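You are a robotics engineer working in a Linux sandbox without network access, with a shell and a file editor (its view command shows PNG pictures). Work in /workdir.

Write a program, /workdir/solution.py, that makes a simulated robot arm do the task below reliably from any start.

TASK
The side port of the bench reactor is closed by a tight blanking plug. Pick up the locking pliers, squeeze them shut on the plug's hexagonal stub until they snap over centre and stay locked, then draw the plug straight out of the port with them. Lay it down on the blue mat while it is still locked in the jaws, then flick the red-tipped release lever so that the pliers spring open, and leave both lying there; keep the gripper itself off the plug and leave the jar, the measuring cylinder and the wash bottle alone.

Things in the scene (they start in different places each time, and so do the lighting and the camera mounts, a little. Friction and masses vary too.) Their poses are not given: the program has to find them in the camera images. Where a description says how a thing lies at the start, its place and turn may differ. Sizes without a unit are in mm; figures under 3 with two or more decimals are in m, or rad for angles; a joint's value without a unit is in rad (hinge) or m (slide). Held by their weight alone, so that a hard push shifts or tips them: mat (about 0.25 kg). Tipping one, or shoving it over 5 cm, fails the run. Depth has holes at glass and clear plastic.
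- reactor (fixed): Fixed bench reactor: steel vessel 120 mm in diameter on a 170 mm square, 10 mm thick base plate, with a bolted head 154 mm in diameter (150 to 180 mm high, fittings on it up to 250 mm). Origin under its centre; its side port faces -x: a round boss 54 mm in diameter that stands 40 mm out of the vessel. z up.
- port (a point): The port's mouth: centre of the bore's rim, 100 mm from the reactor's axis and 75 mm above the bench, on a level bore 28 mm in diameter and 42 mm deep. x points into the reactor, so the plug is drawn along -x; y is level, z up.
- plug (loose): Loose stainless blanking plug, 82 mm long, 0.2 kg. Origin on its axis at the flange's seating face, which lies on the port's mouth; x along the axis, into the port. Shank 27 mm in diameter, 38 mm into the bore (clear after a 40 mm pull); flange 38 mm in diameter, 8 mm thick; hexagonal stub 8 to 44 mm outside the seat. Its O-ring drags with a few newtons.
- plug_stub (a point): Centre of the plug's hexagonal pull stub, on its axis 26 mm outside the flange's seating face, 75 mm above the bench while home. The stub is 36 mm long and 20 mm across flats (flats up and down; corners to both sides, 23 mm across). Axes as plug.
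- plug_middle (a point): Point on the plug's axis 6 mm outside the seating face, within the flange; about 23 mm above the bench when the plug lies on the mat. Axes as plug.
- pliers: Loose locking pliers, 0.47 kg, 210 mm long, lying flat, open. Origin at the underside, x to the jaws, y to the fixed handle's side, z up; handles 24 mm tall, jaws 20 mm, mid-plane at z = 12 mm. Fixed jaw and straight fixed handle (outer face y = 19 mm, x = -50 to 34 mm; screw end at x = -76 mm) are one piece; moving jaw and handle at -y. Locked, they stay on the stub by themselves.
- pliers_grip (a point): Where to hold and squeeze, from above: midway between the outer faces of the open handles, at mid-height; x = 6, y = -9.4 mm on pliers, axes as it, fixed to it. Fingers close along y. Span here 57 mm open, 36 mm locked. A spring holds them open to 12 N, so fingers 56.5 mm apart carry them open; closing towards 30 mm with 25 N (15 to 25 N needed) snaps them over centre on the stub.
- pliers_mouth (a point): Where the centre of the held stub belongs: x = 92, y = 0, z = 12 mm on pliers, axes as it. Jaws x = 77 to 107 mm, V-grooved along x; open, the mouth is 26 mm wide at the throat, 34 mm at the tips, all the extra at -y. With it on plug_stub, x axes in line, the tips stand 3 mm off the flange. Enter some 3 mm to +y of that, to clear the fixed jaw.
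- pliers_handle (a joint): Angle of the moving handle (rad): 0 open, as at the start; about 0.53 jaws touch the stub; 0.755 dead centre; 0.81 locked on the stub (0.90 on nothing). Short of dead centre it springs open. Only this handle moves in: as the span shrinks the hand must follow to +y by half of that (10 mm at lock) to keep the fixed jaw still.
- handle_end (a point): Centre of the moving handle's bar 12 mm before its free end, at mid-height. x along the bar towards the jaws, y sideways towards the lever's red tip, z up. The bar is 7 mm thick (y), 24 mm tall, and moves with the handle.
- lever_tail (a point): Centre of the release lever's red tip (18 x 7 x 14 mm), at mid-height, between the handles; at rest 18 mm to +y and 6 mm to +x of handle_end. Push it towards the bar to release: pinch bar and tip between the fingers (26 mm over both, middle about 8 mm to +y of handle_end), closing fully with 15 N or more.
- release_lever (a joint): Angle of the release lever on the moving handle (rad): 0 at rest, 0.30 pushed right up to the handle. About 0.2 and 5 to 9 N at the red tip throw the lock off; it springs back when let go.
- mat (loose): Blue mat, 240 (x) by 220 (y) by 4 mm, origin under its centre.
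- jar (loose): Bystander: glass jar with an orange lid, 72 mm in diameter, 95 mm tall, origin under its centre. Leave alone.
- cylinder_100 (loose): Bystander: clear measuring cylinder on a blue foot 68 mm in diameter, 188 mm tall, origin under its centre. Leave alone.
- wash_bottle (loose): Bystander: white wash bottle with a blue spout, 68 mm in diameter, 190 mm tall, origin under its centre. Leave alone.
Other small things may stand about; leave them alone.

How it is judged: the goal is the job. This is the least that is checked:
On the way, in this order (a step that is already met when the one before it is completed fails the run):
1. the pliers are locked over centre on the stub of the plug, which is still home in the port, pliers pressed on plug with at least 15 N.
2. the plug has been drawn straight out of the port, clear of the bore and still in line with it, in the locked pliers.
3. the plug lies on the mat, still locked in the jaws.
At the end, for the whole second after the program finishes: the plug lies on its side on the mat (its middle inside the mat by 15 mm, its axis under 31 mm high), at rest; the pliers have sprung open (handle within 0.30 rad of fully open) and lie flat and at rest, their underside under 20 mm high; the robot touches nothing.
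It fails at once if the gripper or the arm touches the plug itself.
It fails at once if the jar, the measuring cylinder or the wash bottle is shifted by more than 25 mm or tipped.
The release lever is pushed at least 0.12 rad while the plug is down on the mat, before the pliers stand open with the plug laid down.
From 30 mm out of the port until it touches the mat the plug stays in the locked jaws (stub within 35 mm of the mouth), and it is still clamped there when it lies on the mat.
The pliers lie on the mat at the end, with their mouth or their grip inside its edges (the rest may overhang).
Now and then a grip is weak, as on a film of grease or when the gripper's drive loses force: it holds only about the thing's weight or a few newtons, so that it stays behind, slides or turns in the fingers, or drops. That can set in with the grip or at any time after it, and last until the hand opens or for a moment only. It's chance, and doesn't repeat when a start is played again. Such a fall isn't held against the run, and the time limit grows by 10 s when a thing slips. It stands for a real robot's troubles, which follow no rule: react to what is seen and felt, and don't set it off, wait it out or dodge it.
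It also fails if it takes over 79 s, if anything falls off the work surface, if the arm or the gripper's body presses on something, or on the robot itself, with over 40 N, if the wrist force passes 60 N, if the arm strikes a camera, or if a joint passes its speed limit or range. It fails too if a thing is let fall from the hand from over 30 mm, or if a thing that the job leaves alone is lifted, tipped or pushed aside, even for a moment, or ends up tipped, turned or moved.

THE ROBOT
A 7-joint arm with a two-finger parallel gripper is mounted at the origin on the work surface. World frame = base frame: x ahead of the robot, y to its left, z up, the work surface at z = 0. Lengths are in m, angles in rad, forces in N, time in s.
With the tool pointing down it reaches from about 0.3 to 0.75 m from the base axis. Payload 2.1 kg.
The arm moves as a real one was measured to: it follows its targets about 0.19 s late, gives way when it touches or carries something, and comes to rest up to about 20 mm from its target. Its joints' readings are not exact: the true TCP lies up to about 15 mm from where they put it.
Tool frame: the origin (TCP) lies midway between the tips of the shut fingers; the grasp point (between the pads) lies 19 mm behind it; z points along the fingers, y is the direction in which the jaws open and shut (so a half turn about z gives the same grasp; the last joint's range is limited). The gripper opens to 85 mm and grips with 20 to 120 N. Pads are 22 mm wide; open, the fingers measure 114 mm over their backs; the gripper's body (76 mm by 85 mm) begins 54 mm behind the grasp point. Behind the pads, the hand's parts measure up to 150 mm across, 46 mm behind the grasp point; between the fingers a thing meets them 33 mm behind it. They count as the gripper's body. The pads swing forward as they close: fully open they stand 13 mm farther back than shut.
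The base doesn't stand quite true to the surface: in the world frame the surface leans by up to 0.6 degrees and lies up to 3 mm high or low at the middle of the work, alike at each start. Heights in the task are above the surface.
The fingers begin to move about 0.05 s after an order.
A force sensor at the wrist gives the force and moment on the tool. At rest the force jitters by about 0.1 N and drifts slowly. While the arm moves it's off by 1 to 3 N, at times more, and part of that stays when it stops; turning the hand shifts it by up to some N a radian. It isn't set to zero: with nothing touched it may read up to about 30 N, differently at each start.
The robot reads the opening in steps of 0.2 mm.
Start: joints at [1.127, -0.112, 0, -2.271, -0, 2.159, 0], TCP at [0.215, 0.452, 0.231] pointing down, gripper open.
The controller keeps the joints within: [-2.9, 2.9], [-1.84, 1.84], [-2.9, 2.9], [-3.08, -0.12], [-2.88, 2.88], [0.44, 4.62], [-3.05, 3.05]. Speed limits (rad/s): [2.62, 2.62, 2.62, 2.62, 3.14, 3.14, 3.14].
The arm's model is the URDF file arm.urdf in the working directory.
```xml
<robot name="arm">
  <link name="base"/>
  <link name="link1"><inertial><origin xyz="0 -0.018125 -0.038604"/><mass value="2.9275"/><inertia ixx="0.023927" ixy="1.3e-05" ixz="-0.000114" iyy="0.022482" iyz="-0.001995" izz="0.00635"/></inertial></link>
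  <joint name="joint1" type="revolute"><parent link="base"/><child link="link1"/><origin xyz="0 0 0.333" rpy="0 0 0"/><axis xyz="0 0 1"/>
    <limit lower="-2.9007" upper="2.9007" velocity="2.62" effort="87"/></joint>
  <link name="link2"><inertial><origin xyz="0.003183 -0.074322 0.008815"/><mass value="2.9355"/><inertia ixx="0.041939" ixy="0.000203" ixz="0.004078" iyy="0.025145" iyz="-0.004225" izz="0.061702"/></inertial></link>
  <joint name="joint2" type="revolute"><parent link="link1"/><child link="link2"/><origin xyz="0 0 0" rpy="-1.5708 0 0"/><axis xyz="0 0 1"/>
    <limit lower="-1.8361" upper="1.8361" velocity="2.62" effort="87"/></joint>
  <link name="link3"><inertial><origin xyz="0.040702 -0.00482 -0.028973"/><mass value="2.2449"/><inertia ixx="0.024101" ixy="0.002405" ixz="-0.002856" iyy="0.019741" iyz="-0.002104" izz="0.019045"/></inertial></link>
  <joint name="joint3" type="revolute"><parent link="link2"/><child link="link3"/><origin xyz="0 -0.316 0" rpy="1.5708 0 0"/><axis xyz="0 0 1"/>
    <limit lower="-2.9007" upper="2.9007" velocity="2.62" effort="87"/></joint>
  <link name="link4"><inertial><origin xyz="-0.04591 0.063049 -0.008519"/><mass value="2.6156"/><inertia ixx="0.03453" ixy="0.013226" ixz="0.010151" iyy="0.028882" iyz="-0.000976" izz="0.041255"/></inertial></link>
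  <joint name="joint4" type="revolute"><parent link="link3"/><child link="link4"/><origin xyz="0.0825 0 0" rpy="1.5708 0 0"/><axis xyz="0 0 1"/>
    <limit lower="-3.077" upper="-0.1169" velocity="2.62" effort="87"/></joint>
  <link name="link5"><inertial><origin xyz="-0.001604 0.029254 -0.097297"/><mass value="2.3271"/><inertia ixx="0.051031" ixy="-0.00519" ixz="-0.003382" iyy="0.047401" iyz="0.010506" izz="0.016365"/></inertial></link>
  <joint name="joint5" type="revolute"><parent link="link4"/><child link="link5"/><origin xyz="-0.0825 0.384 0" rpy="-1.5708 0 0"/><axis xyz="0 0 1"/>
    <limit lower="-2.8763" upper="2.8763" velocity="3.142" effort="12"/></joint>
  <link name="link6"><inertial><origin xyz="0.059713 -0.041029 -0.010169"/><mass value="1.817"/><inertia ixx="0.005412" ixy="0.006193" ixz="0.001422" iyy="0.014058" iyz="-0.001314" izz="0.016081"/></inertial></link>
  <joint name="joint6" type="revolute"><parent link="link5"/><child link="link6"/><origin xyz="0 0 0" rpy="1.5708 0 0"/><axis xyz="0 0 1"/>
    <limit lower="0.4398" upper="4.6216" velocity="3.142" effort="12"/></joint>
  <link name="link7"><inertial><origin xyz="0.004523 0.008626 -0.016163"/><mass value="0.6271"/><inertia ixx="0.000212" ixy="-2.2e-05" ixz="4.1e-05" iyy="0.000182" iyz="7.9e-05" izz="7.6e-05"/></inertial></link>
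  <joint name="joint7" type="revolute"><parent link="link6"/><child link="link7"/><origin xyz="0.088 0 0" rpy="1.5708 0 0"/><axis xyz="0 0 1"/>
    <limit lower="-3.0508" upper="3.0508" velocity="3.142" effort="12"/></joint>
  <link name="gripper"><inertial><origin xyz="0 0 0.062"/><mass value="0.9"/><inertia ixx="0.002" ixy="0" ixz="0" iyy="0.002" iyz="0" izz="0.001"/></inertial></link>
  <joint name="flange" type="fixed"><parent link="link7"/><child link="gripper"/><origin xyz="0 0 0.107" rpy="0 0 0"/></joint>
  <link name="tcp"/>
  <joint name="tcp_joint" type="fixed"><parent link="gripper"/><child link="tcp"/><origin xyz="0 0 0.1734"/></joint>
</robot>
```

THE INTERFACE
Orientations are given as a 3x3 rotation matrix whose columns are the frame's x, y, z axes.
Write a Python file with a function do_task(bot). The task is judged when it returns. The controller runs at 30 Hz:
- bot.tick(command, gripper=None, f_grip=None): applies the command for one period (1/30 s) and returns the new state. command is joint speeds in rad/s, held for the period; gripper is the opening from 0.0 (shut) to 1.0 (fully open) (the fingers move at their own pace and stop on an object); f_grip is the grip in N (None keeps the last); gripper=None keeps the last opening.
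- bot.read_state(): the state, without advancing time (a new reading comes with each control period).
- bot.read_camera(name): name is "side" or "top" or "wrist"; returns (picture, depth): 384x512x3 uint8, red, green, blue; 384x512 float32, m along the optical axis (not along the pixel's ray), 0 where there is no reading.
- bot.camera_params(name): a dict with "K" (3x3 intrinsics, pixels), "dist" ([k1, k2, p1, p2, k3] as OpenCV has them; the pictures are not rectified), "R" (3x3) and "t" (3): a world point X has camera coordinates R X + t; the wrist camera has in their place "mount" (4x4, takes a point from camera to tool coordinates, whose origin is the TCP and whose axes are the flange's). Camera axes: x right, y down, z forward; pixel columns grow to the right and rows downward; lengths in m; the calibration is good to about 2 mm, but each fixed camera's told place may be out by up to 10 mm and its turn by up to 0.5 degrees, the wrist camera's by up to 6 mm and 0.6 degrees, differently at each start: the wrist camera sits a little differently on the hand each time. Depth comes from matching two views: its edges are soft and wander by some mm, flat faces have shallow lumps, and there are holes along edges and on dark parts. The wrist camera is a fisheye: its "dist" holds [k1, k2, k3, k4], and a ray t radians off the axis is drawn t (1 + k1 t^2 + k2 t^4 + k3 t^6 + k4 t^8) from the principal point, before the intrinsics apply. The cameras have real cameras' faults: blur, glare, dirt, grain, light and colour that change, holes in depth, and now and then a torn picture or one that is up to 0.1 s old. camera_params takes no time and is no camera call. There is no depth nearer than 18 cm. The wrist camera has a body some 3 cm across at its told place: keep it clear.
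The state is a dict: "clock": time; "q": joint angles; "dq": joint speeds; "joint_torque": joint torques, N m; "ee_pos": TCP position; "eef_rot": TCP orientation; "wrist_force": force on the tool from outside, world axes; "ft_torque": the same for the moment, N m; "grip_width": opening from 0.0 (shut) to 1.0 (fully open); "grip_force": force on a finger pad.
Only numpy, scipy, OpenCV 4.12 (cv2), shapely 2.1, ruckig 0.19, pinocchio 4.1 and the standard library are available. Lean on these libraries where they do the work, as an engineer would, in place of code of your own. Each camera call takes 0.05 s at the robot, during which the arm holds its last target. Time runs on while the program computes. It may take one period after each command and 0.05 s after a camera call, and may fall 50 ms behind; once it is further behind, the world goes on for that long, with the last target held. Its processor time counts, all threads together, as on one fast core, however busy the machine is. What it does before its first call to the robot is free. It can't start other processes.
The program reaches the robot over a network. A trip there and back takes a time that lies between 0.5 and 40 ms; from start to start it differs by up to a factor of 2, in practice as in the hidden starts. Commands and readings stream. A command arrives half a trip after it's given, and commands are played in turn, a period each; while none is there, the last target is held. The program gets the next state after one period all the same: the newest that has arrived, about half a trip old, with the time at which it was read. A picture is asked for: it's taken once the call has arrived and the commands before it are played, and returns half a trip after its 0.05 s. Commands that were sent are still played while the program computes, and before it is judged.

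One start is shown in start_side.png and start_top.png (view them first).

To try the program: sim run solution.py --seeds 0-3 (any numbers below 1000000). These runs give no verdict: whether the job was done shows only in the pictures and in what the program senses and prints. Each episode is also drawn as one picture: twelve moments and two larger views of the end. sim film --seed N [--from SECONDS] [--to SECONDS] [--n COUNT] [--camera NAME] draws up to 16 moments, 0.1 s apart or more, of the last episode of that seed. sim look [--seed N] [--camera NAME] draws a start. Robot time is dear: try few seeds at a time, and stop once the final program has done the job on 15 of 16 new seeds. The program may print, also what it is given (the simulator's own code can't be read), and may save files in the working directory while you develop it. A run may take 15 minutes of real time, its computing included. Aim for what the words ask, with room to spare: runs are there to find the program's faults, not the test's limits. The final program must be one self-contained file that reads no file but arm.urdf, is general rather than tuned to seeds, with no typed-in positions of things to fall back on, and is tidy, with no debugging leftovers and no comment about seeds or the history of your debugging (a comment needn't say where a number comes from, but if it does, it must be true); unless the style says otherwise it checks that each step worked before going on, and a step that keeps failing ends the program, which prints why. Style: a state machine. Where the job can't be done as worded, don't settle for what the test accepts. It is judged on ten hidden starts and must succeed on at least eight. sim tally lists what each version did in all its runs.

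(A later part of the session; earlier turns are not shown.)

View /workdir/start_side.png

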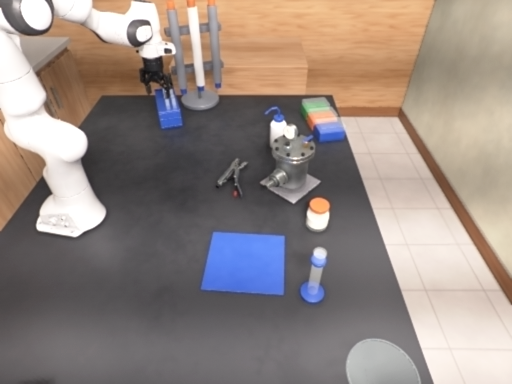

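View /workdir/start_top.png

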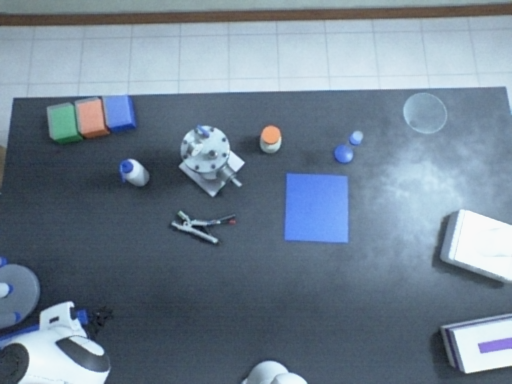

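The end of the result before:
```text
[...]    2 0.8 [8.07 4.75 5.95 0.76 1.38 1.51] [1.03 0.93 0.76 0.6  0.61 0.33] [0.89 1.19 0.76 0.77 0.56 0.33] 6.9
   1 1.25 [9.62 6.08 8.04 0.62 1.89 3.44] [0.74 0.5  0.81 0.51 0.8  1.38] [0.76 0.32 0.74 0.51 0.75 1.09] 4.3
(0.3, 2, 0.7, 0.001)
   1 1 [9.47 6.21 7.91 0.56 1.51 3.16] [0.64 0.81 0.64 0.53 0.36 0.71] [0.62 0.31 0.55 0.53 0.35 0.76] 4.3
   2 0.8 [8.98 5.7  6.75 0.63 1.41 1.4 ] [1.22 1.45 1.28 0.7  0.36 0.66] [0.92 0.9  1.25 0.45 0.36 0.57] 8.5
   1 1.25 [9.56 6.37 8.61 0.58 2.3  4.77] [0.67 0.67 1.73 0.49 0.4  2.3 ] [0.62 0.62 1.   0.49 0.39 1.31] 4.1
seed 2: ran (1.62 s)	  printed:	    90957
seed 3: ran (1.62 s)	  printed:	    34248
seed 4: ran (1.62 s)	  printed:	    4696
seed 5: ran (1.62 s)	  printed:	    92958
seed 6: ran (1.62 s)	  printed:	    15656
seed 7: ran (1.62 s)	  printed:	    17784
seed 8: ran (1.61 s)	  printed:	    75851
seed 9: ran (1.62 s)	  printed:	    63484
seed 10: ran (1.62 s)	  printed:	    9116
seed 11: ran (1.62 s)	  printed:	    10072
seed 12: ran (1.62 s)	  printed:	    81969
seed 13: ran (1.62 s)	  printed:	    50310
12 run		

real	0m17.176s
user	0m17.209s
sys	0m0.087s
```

```bash
cd /workdir; cat > dev/v2.py <<'E'
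exec(open('dev/v1.py').read().split('def ortho')[0])
def view(k,o,yaw,z):
    s,im=shots[k];A=T(s);im,dp=im['wrist']
    X=(rays*dp[...,None])@A[:3,:3].T+A[:3,3]
    ok=(dp>0)&(t<1.)&(abs(X[...,2]-.006)<.008)
    co=np.linalg.lstsq(np.c_[X[ok][:,:2],np.ones(ok.sum())],X[ok][:,2],rcond=None)[0]
    S=6
    a,b=np.meshgrid(np.arange(-130*S,120*S)/S*.001,np.arange(30*S,-100*S,-1)/S*.001)
    x=o[0]+a*np.cos(yaw)-b*np.sin(yaw);y=o[1]+a*np.sin(yaw)+b*np.cos(yaw)
    W=np.dstack([x,y,z+co[2]+co[0]*x+co[1]*y])
    C=(W-A[:3,3])@A[:3,:3]
    uv=cv2.fisheye.projectPoints(C.reshape(-1,1,3),np.zeros(3),np.zeros(3),K,dist)[0].reshape(*a.shape,2).astype('f4')
    I=cv2.remap((255*(im[...,::-1]/255.)**.7).astype('u1'),uv,None,cv2.INTER_CUBIC)
    for g in range(-130,121,10):
        for h in range(-100,31,10): cv2.circle(I,((g+130)*S,(30-h)*S),2 if g and h else 3,(0,255,255),-1)
        cv2.putText(I,str(g),((g+130)*S-10,14),0,.45,(0,255,0))
    for h in range(-100,31,10):cv2.putText(I,str(h),(0,(30-h)*S),0,.45,(0,255,0))
    return I
o=np.array([.5198,.2410]);yaw=1.4-.045
cv2.imwrite('m.png',np.vstack([view(2,o,yaw,.024),view(6,o,yaw,.024)]))
E
python3 dev/v2.py
```

View /workdir/m.png

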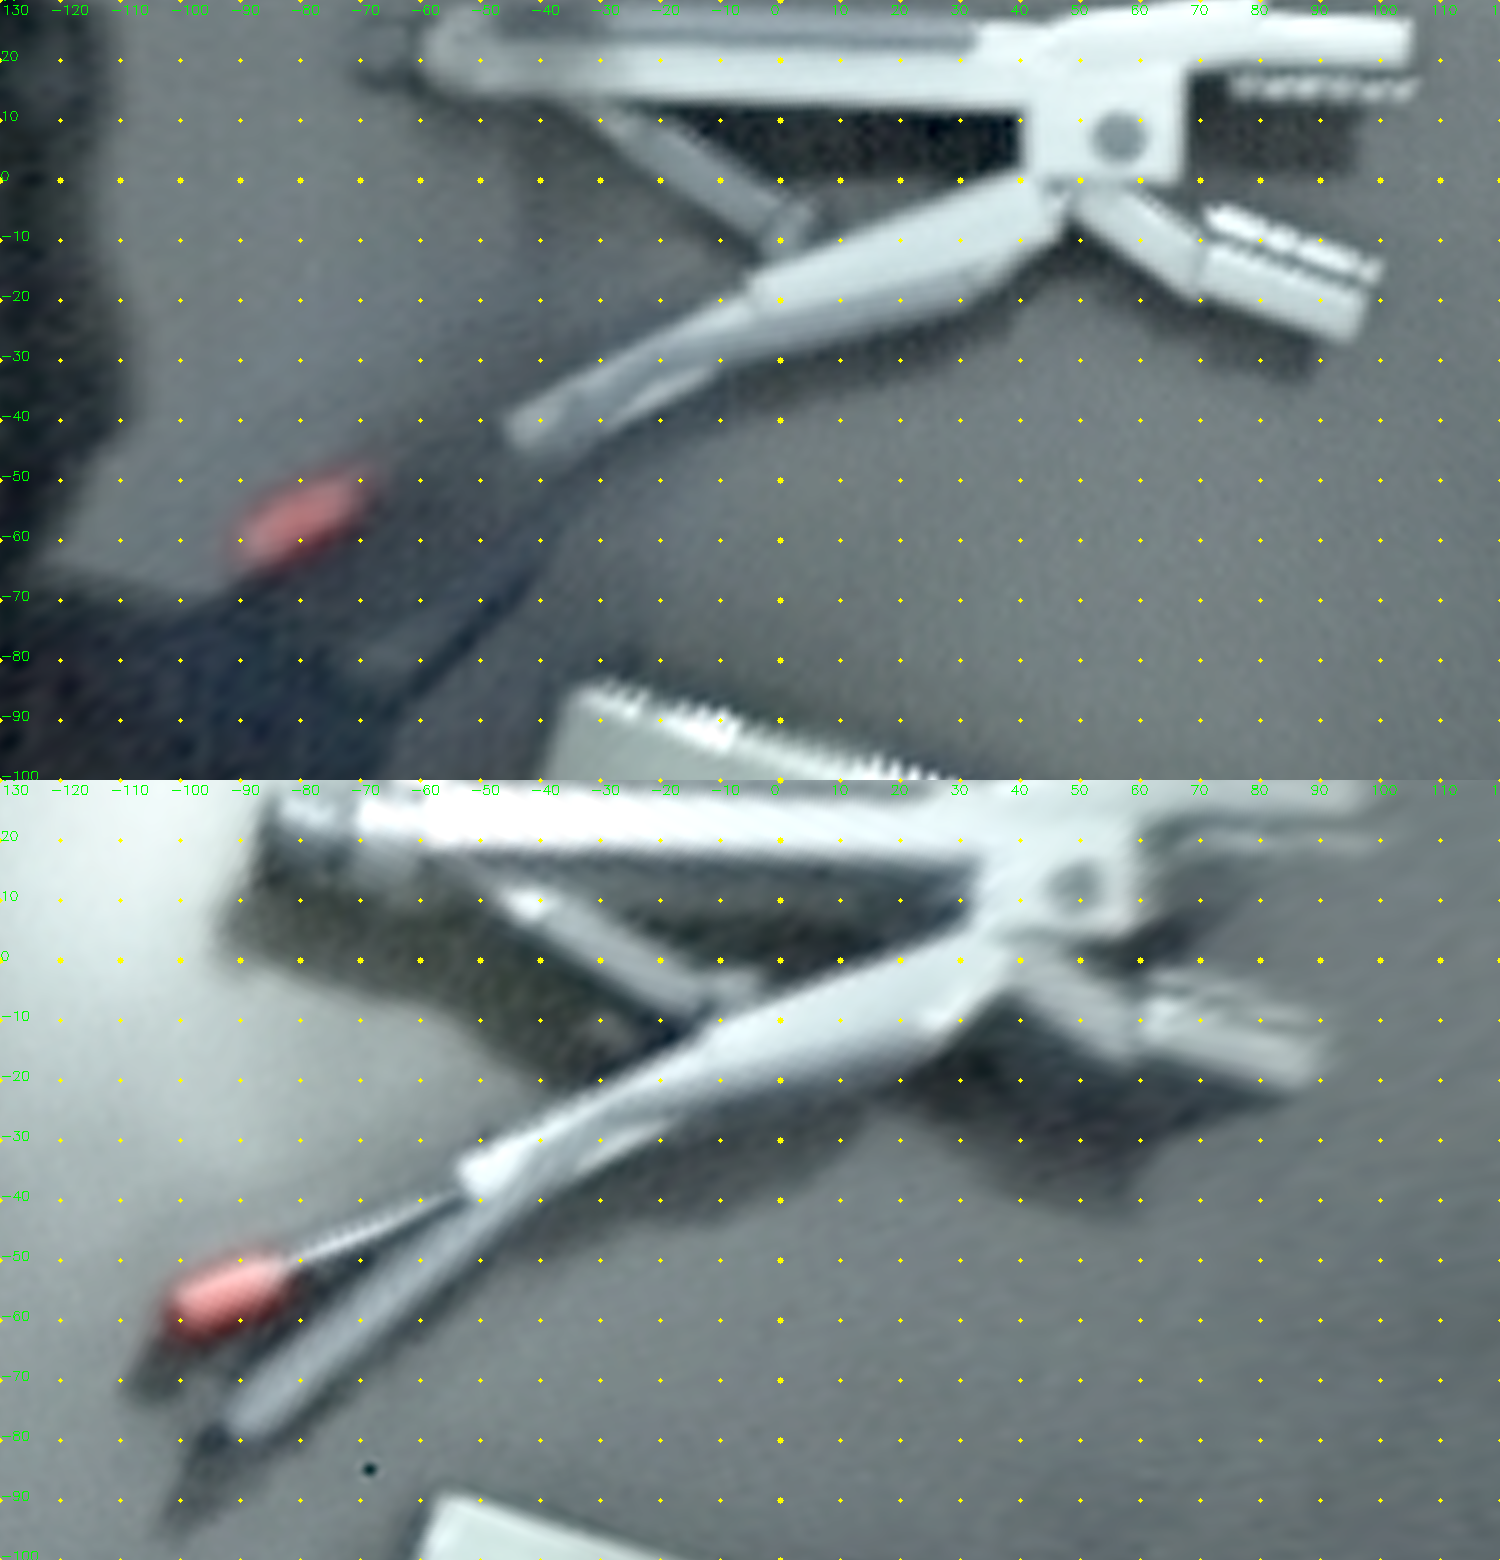

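```bash
cd /workdir; sed -i 's/^o=np.array.*/yaw=1.4-.045;o=np.array([.5198,.2410])+np.array([[np.cos(yaw),-np.sin(yaw)],[np.sin(yaw),np.cos(yaw)]])@[-.0015,.0075];yaw-=.033/; s/view(6,o,yaw,.024)/view(1,o,yaw,.024)/; s/\*\*\.7/**1/' dev/v2.py; python3 dev/v2.py
```

View /workdir/m.png

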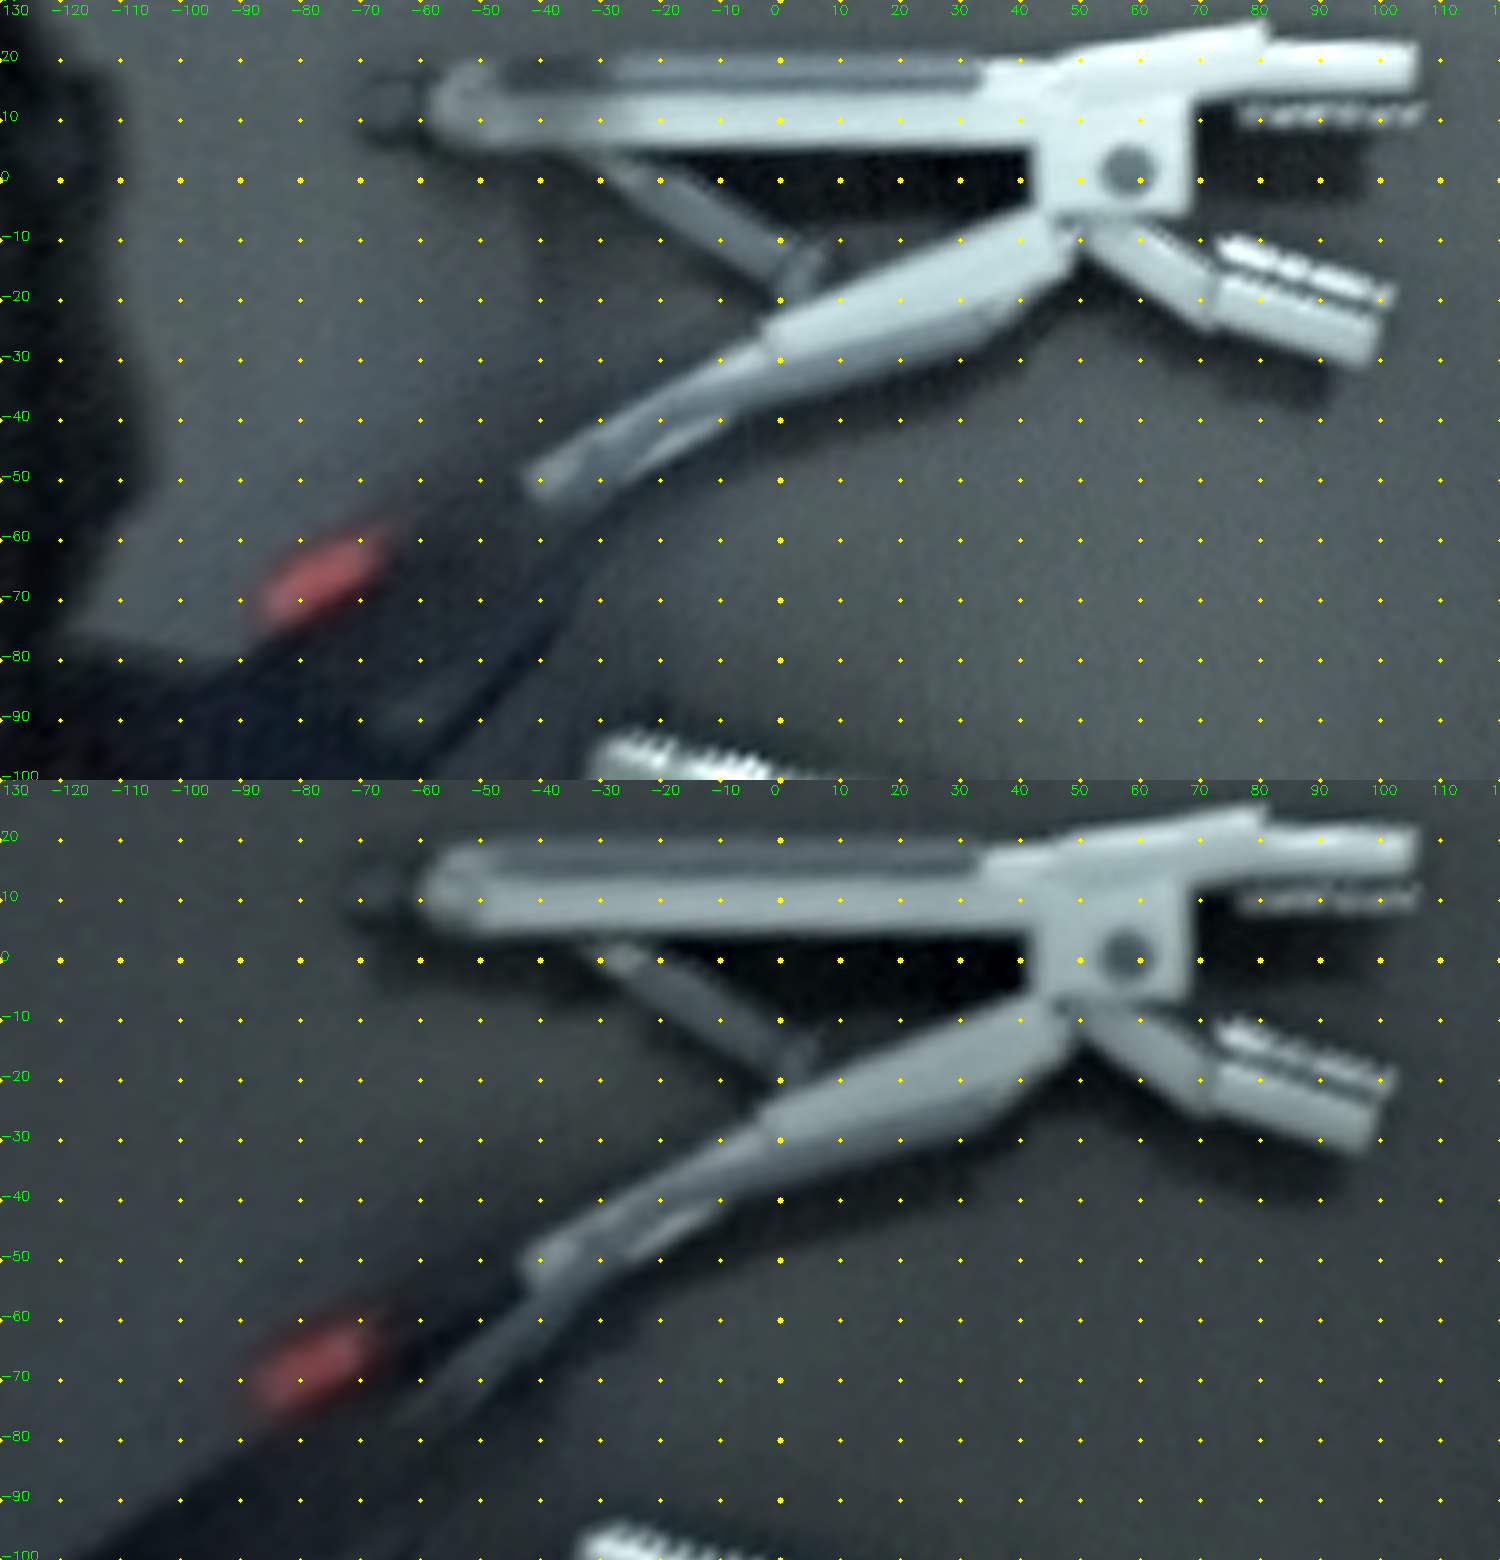

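```bash
cd /workdir; cat > dev/a_geom.py <<'E'
"""Draw the blanking plug out of the reactor with locking pliers, lay it on the mat, release it.

Poses are 4x4 matrices in the world frame as the joint readings give it. That frame is only
locally true, so every fine move is based on a wrist picture taken close to where it happens.
"""
import cv2
import numpy as np
import pinocchio as pin
from scipy.spatial.transform import Rotation

cv2.setNumThreads(1)
DT = 1 / 30
MM = 1e-3


class Failure(Exception):
    """The job cannot go on."""


# ---------------------------------------------------------------------------- geometry

def pose(x=0.0, y=0.0, z=0.0, yaw=0.0, pitch=0.0, roll=0.0):
    T = np.eye(4)
    T[:3, :3] = pin.rpy.rpyToMatrix(roll, pitch, yaw)
    T[:3, 3] = x, y, z
    return T


def shift(v):
    return pose(*v)


def apply(T, points):
    return points @ T[:3, :3].T + T[:3, 3]


def inv(T):
    return np.linalg.inv(T)


def yaw_of(T):
    return np.arctan2(T[1, 0], T[0, 0])


def wrap(angle):
    return (angle + np.pi) % (2 * np.pi) - np.pi


def mm(*rows):
    return np.array(rows, float) * MM


E
cat > dev/b_shapes.py <<'E'
# Outlines of the pliers from above, in their own frame, measured in wrist pictures.
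FIXED_PART = mm((-76, 7), (-76, 17), (-50, 19), (45, 19), (81, 26), (82, 22), (107, 22), (107, 12),
                (68, 12), (68, -6), (42, -6), (42, 5), (-50, 5))
OPEN_PARTS = [
    FIXED_PART,
    mm((52, -7), (60, -7), (74, -15), (101, -23), (98, -32), (71, -24), (52, -13)),
    mm((42, -6), (-2, -26), (-42, -49), (-85, -71), (-82, -77), (-55, -64), (-79, -89), (-73, -94),
       (-30, -53), (-5, -38), (33, -27), (48, -15)),
    mm((-32, 4), (-22, 4), (6, -14), (2, -23)),
]
LOCKED_PARTS = OPEN_PARTS


def segments(*rows):
    """Level edges (x0, y0, x1, y1, z) in mm as pairs of points."""
    return [(mm(x0, y0, z), mm(x1, y1, z)) for x0, y0, x1, y1, z in rows]


def arc(x, radius, z):
    """The upper part of a circle about a line along x, as short edges."""
    ring = [mm(x, radius * np.sin(a), z + radius * np.cos(a)) for a in np.linspace(-1.4, 1.4, 9)]
    return list(zip(ring, ring[1:]))


# Edges of the pliers' top faces, each with the steel on its right.
FIXED_EDGES = segments((47, 19.5, 80, 25.5, 23), (83, 22, 105, 22, 22), (106.5, 22, 106.5, 15, 22),
                       (104, 14.5, 80, 14.5, 22), (78, 14, 70, 12.7, 23), (68, 11, 68, -5, 24),
                       (42, -4, 42, 3, 24), (40, 4.7, -15, 4.7, 24), (35, 19, 45, 19, 24))
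OPEN_EDGES = FIXED_EDGES + segments((100, -25, 98, -31.5, 22), (96, -31.5, 73, -24.5, 22),
                                    (69, -24, 54, -14, 22), (0, -25, 40, -7, 24))

STUB_HEIGHT = 0.075
STUB_REACH = 0.126          # from the reactor's axis to the stub's centre
# Edges of plug, boss and base plate. Origin on the bench under the stub's centre, x into the port.
STUB_EDGES = (segments((-17, 11.5, 14, 11.5, 75), (-17, -11.5, 14, -11.5, 75),
                       (-17, 5.8, 16, 5.8, 85), (-17, -5.8, 16, -5.8, 85), (-18, -5, -18, 5, 85))
              + [(mm(-18, s * 5.8, 85), mm(-18, s * 11.5, 75)) for s in (-1, 1)]
              + arc(18, 19, 75) + arc(26, 27, 75))
PORT_EDGES = STUB_EDGES + segments((29, 26.5, 55, 26.5, 80), (29, -26.5, 55, -26.5, 80),
                                   (41, -83, 41, -45, 10), (41, 45, 41, 83, 10),
                                   (43, 85, 100, 85, 10), (43, -85, 100, -85, 10))
PORT_OUTLINE = [mm((-18, -11), (-18, 11), (18, 11), (18, 19), (26, 19), (26, 27), (55, 27),
                   (55, -27), (26, -27), (26, -19), (18, -19), (18, -11))]


E
cat > dev/c_vision.py <<'E'
# ---------------------------------------------------------------------------- vision

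class Camera:
    """Lens model of one camera."""

    def __init__(self, bot, name):
        self.name = name
        params = bot.camera_params(name)
        self.K, self.dist = np.array(params["K"]), np.array(params["dist"])
        pixels = np.dstack(np.meshgrid(np.arange(512.0), np.arange(384.0)))
        if name == "wrist":
            self.mount = np.array(params["mount"])
            flat = (pixels - self.K[:2, 2]) / np.diag(self.K)[:2]
            radius = np.linalg.norm(flat, axis=2, keepdims=True) + 1e-9
            angles = np.linspace(0, 1.4, 400)
            flat *= np.tan(np.interp(radius, self.fisheye(angles), angles)) / radius
        else:
            self.place = inv(pin.SE3(np.array(params["R"]), np.array(params["t"])).homogeneous)
            flat = cv2.undistortPoints(pixels.reshape(-1, 1, 2), self.K, self.dist).reshape(384, 512, 2)
        self.rays = np.dstack([flat, np.ones((384, 512))])

    def fisheye(self, t):
        return t * np.polyval([*self.dist[::-1], 1], t * t)

    def project(self, P):
        if self.name == "wrist":
            radius = np.hypot(P[..., 0], P[..., 1]) + 1e-9
            flat = P[..., :2] * (self.fisheye(np.arctan2(radius, P[..., 2])) / radius)[..., None]
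        else:
            flat = P[..., :2] / P[..., 2:]
            k1, k2, _, _, k3 = self.dist
            flat = flat * np.polyval([k3, k2, k1, 1], (flat ** 2).sum(-1, keepdims=True))
        return flat * np.diag(self.K)[:2] + self.K[:2, 2]


class View:
    """Three pictures from one place, merged, with the bench's plane as they show it."""

    def __init__(self, camera, place, frames, centre, radius):
        self.camera, self.place = camera, place
        self.colour = self.middle([f[0] for f in frames])
        self.depth = self.middle([f[1] for f in frames])
        self.seen = self.depth > 0
        points = apply(place, camera.rays * self.depth[..., None])
        self.bench = self.fit_bench(points[::3, ::3][self.seen[::3, ::3]], centre, radius)
        self.points = apply(inv(self.bench), points)
        self.height = self.points[..., 2].astype(np.float32)

    @staticmethod
    def middle(images):
        """Median of three, which drops a torn picture."""
        a, b, c = images
        return np.maximum(np.minimum(a, b), np.minimum(np.maximum(a, b), c))

    @staticmethod
    def fit_bench(points, centre, radius):
        """Frame that lies in the bench and otherwise follows the world frame."""
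        points = points[(np.linalg.norm(points[:, :2] - centre, axis=1) < radius) & (abs(points[:, 2]) < 0.04)]
        if len(points) < 100:
            raise Failure("the bench is not in view")
        A = np.c_[points[:, :2] - centre, np.ones(len(points))]
        plane = np.array([0, 0, np.median(points[:, 2])])
        for band in (0.015, 0.008, 0.005, 0.004, 0.003):
            near = abs(A @ plane - points[:, 2]) < band
            plane = np.linalg.lstsq(A[near], points[near, 2], rcond=None)[0]
        return pose(*centre, plane[2], 0, -plane[0], plane[1]) @ pose(*-np.asarray(centre))

    def pixels(self, points):
        return self.camera.project(apply(inv(self.place), points)).astype(np.float32)

    def on_bench(self, T, z=0.0):
        """The pose T laid flat at height z over this view's bench."""
        local = inv(self.bench) @ T
        return self.bench @ pose(local[0, 3], local[1, 3], z, yaw_of(local))

    def plan(self, image, frame, z, half, step):
        """The image redrawn on the plane z of frame: columns along x, rows along y."""
        x, y = np.meshgrid(*(np.arange(-h, h + step / 2, step) for h in half))
        uv = self.pixels(apply(frame, np.dstack([x, y, np.full_like(x, z)])))
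        return cv2.remap(image, uv, None, cv2.INTER_LINEAR)

    def match_outline(self, parts, frame, z, band, half, step, yaws):
        """Find a shape whose top is z over the bench in the depth picture, near frame.

        Returns its pose and a score up to 1: depth in band inside the outline, none around it.
        """
        inside = (self.height > band[0]) & (self.height < band[1])
        evidence = np.where(inside, 1.0, np.where(self.height <= band[0], -1.0, -0.3)) * self.seen
        n = int(max(np.linalg.norm(p, axis=1).max() for p in parts) / step + 0.012 / step) + 1
        half = np.round(np.asarray(half) / step) * step
        plan = self.plan(evidence.astype(np.float32), frame, z, half + n * step, step)
        rim = cv2.getStructuringElement(cv2.MORPH_ELLIPSE, (2 * round(0.009 / step) + 1,) * 2)
        best = (-np.inf, None)
        for yaw in yaws:
            shape = np.zeros((2 * n + 1, 2 * n + 1), np.uint8)
            for part in parts:
                corners = part @ pose(yaw=yaw)[:2, :2].T / step + n
                cv2.fillPoly(shape, [np.round(corners * 16).astype(np.int32)], 1, shift=4)
            around = cv2.dilate(shape, rim) - shape
            template = (shape / shape.sum() - around / around.sum()).astype(np.float32) / 2
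            _, score, _, cell = cv2.minMaxLoc(cv2.matchTemplate(plan, template, cv2.TM_CCORR))
            if score > best[0]:
                best = (score, frame @ pose(*(np.array(cell) * step - half), 0, yaw))
        return best[1], best[0]

    def fit_edges(self, edges, T, spans, bright=False):
        """Move the pose T until the model's edges lie on edges in the picture.

        spans gives the search range for each free argument of pose(). With bright, edges that are
        lighter on their right count more. Returns the pose and the mean edge strength, 0 to 1.
        """
        grey = cv2.GaussianBlur(np.sqrt(self.colour.mean(axis=2, dtype=np.float32) + 5), (0, 0), 0.6)
        points, along = [], []
        for a, b in edges:
            count = max(1, round(np.linalg.norm(b - a) / 0.004))
            points += [a + (b - a) * (i + 0.5) / count for i in range(count)]
            along += [(b - a) / np.linalg.norm(b - a)] * count
        points, along = np.array(points), np.array(along)
        names, span = list(spans), np.array(list(spans.values()))
        offsets = np.arange(-24, 24.1, 0.25, dtype=np.float32)
        count = {2: 25, 3: 17, 4: 11}[len(names)]
        grid = np.stack(np.meshgrid(*[np.linspace(-1, 1, count, dtype=np.float32)] * len(names)), -1)
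        grid = grid.reshape(-1, len(names))
        for scale in (1.0, 0.3, 0.1):
            uv = self.pixels(apply(T, points))
            tangent = self.pixels(apply(T, points + along * MM)) - uv
            tangent /= np.linalg.norm(tangent, axis=1, keepdims=True)
            normal = tangent[:, ::-1] * np.float32([-1, 1])
            line = uv[:, None] + normal[:, None] * offsets[:, None]
            profile = sum(cv2.remap(grey, line + k * tangent[:, None], None, cv2.INTER_CUBIC) for k in (-1, 0, 1)) / 3
            slope = np.gradient(profile, 0.25, axis=1)
            strength = abs(slope) / (abs(slope) + 0.5)
            if bright:
                strength *= np.where(slope > 0, 1.0, 0.4).astype(np.float32)
            moves = np.array([((self.pixels(apply(T @ pose(**{name: s * 0.1}), points)) - uv) * normal).sum(1)
                              for name, s in zip(names, span)]) * np.float32(10 * scale)
            blur = max(0.3, 4 * abs(moves).mean(axis=1).max() / (count - 1))
            smooth = cv2.GaussianBlur(strength, (0, 1), blur)
            cells = np.clip(grid @ moves * 4 + 96.5, 0, len(offsets) - 1).astype(np.int32)
            scores = smooth.ravel()[cells + np.arange(len(points)) * len(offsets)].mean(axis=1)
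            T = T @ pose(**dict(zip(names, grid[scores.argmax()] * span * scale)))
        return T, float(scores.max())


WORK_CENTRE, WORK_HALF = np.array([0.52, 0.0]), (0.27, 0.48)     # the part of the bench within reach


def find_reactor(view):
    """Pose of the point on the bench under the stub, from the head's disc and the port below it."""
    frame, step = view.bench @ pose(*WORK_CENTRE), 0.003
    disc = 0.077 * np.array([(np.cos(a), np.sin(a)) for a in np.arange(0, 6.28, 0.15)])
    head, score = view.match_outline([disc], frame, 0.178, (0.14, 0.27), (0.35, 0.48), step, [0])
    if score < 0.5:
        raise Failure("the reactor was not found")
    port = [PORT_OUTLINE[0] - (STUB_REACH, 0)]
    axis, score = view.match_outline(port, head, 0.082, (0.055, 0.115), (0.003, 0.003), step,
                                     np.radians(np.arange(-120, 120, 2)))
    if score < 0.3:
        raise Failure("the reactor's port was not found")
    return axis @ pose(-STUB_REACH)


def find_mat(view):
    """Pose of the mat's centre: the largest blue patch that lies flat on the bench."""
    frame, step = view.bench @ pose(*WORK_CENTRE), 0.003
    half = np.array([0.36, 0.6])
    red, green, blue = cv2.split(cv2.GaussianBlur(view.colour, (0, 0), 1).astype(np.float32))
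    blueness = np.where(view.seen & (view.height > 0.02), 0, (blue - red) / (blue + red + 20))
    plan = view.plan(blueness.astype(np.float32), frame, 0.004, half, step)
    level = (np.median(plan) + np.percentile(plan, 97.5)) / 2
    mask = cv2.morphologyEx((plan > level).astype(np.uint8), cv2.MORPH_OPEN, np.ones((5, 5)))
    patches = cv2.findContours(mask, cv2.RETR_EXTERNAL, cv2.CHAIN_APPROX_SIMPLE)[0]
    if patches:
        centre, size, angle = cv2.minAreaRect(max(patches, key=cv2.contourArea))
        if 0.19 < min(size) * step and max(size) * step < 0.28:
            return frame @ pose(*(np.array(centre) * step - half), 0, np.radians(angle))
    raise Failure("the mat was not found")


E
cat > dev/t_top.py <<'E'
import pickle,glob,time
for f in 'a_geom b_shapes c_vision'.split(): exec(open(f'dev/{f}.py').read())
class B:
    def __init__(s,d):s.d=d
    def camera_params(s,n):return s.d[n][0]
out=[]
for f in sorted(glob.glob('data/fix_*')):
    d=pickle.load(open(f,'rb'));c=Camera(B(d),'top');t=time.process_time()
    v=View(c,c.place,d['top'][1],WORK_CENTRE,.45);t1=time.process_time()
    r=find_reactor(v);t2=time.process_time();m=find_mat(v);t3=time.process_time()
    p,s=v.match_outline(OPEN_PARTS,v.bench@pose(*WORK_CENTRE),.022,(.011,.04),WORK_HALF,.004,np.radians(np.arange(0,360,6)))
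    t4=time.process_time()
    print(f[9:],*['%.3f %.3f %4.0f |'%(T[0,3],T[1,3],np.degrees(yaw_of(T))) for T in(r,m,p)],round(s,2),np.diff([t,t1,t2,t3,t4]).round(2))
    I=cv2.resize(v.colour[...,::-1],None,fx=2,fy=2)
    def dr(parts,T,z):
        for P in parts: cv2.polylines(I,[(v.pixels(apply(T,np.c_[P,np.full(len(P),z)]))*2+.5).round().astype('i4')],True,(0,255,0))
    dr(OPEN_PARTS,p,.022);dr(PORT_OUTLINE,r,.08);dr([mm((-115,-115),(115,-115),(115,115),(-115,115))],m,.004)
    out.append(I[200:590,260:790])
cv2.imwrite('m.png',np.vstack([np.hstack(out[i:i+3]) for i in(0,3,6,9)]))
E
python3 dev/t_top.py
```

View /workdir/m.png

```text
10072.pkl 0.574 0.124   36 | 0.526 -0.268   11 | 0.480 0.284   54 | 0.68 [0.04 0.16 0.02 0.08]
15656.pkl 0.621 -0.004   44 | 0.452 -0.155   10 | 0.476 0.236   90 | 0.67 [0.03 0.17 0.02 0.08]
17784.pkl 0.624 0.069   40 | 0.441 -0.205    2 | 0.512 0.228   48 | 0.6 [0.02 0.15 0.02 0.09]
Traceback (most recent call last):
  File "/workdir/dev/t_top.py", line 10, in <module>
    r=find_reactor(v);t2=time.process_time();m=find_mat(v);t3=time.process_time()
                                               ~~~~~~~~^^^
  File "<string>", line 177, in find_mat
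Failure: the mat was not found
```

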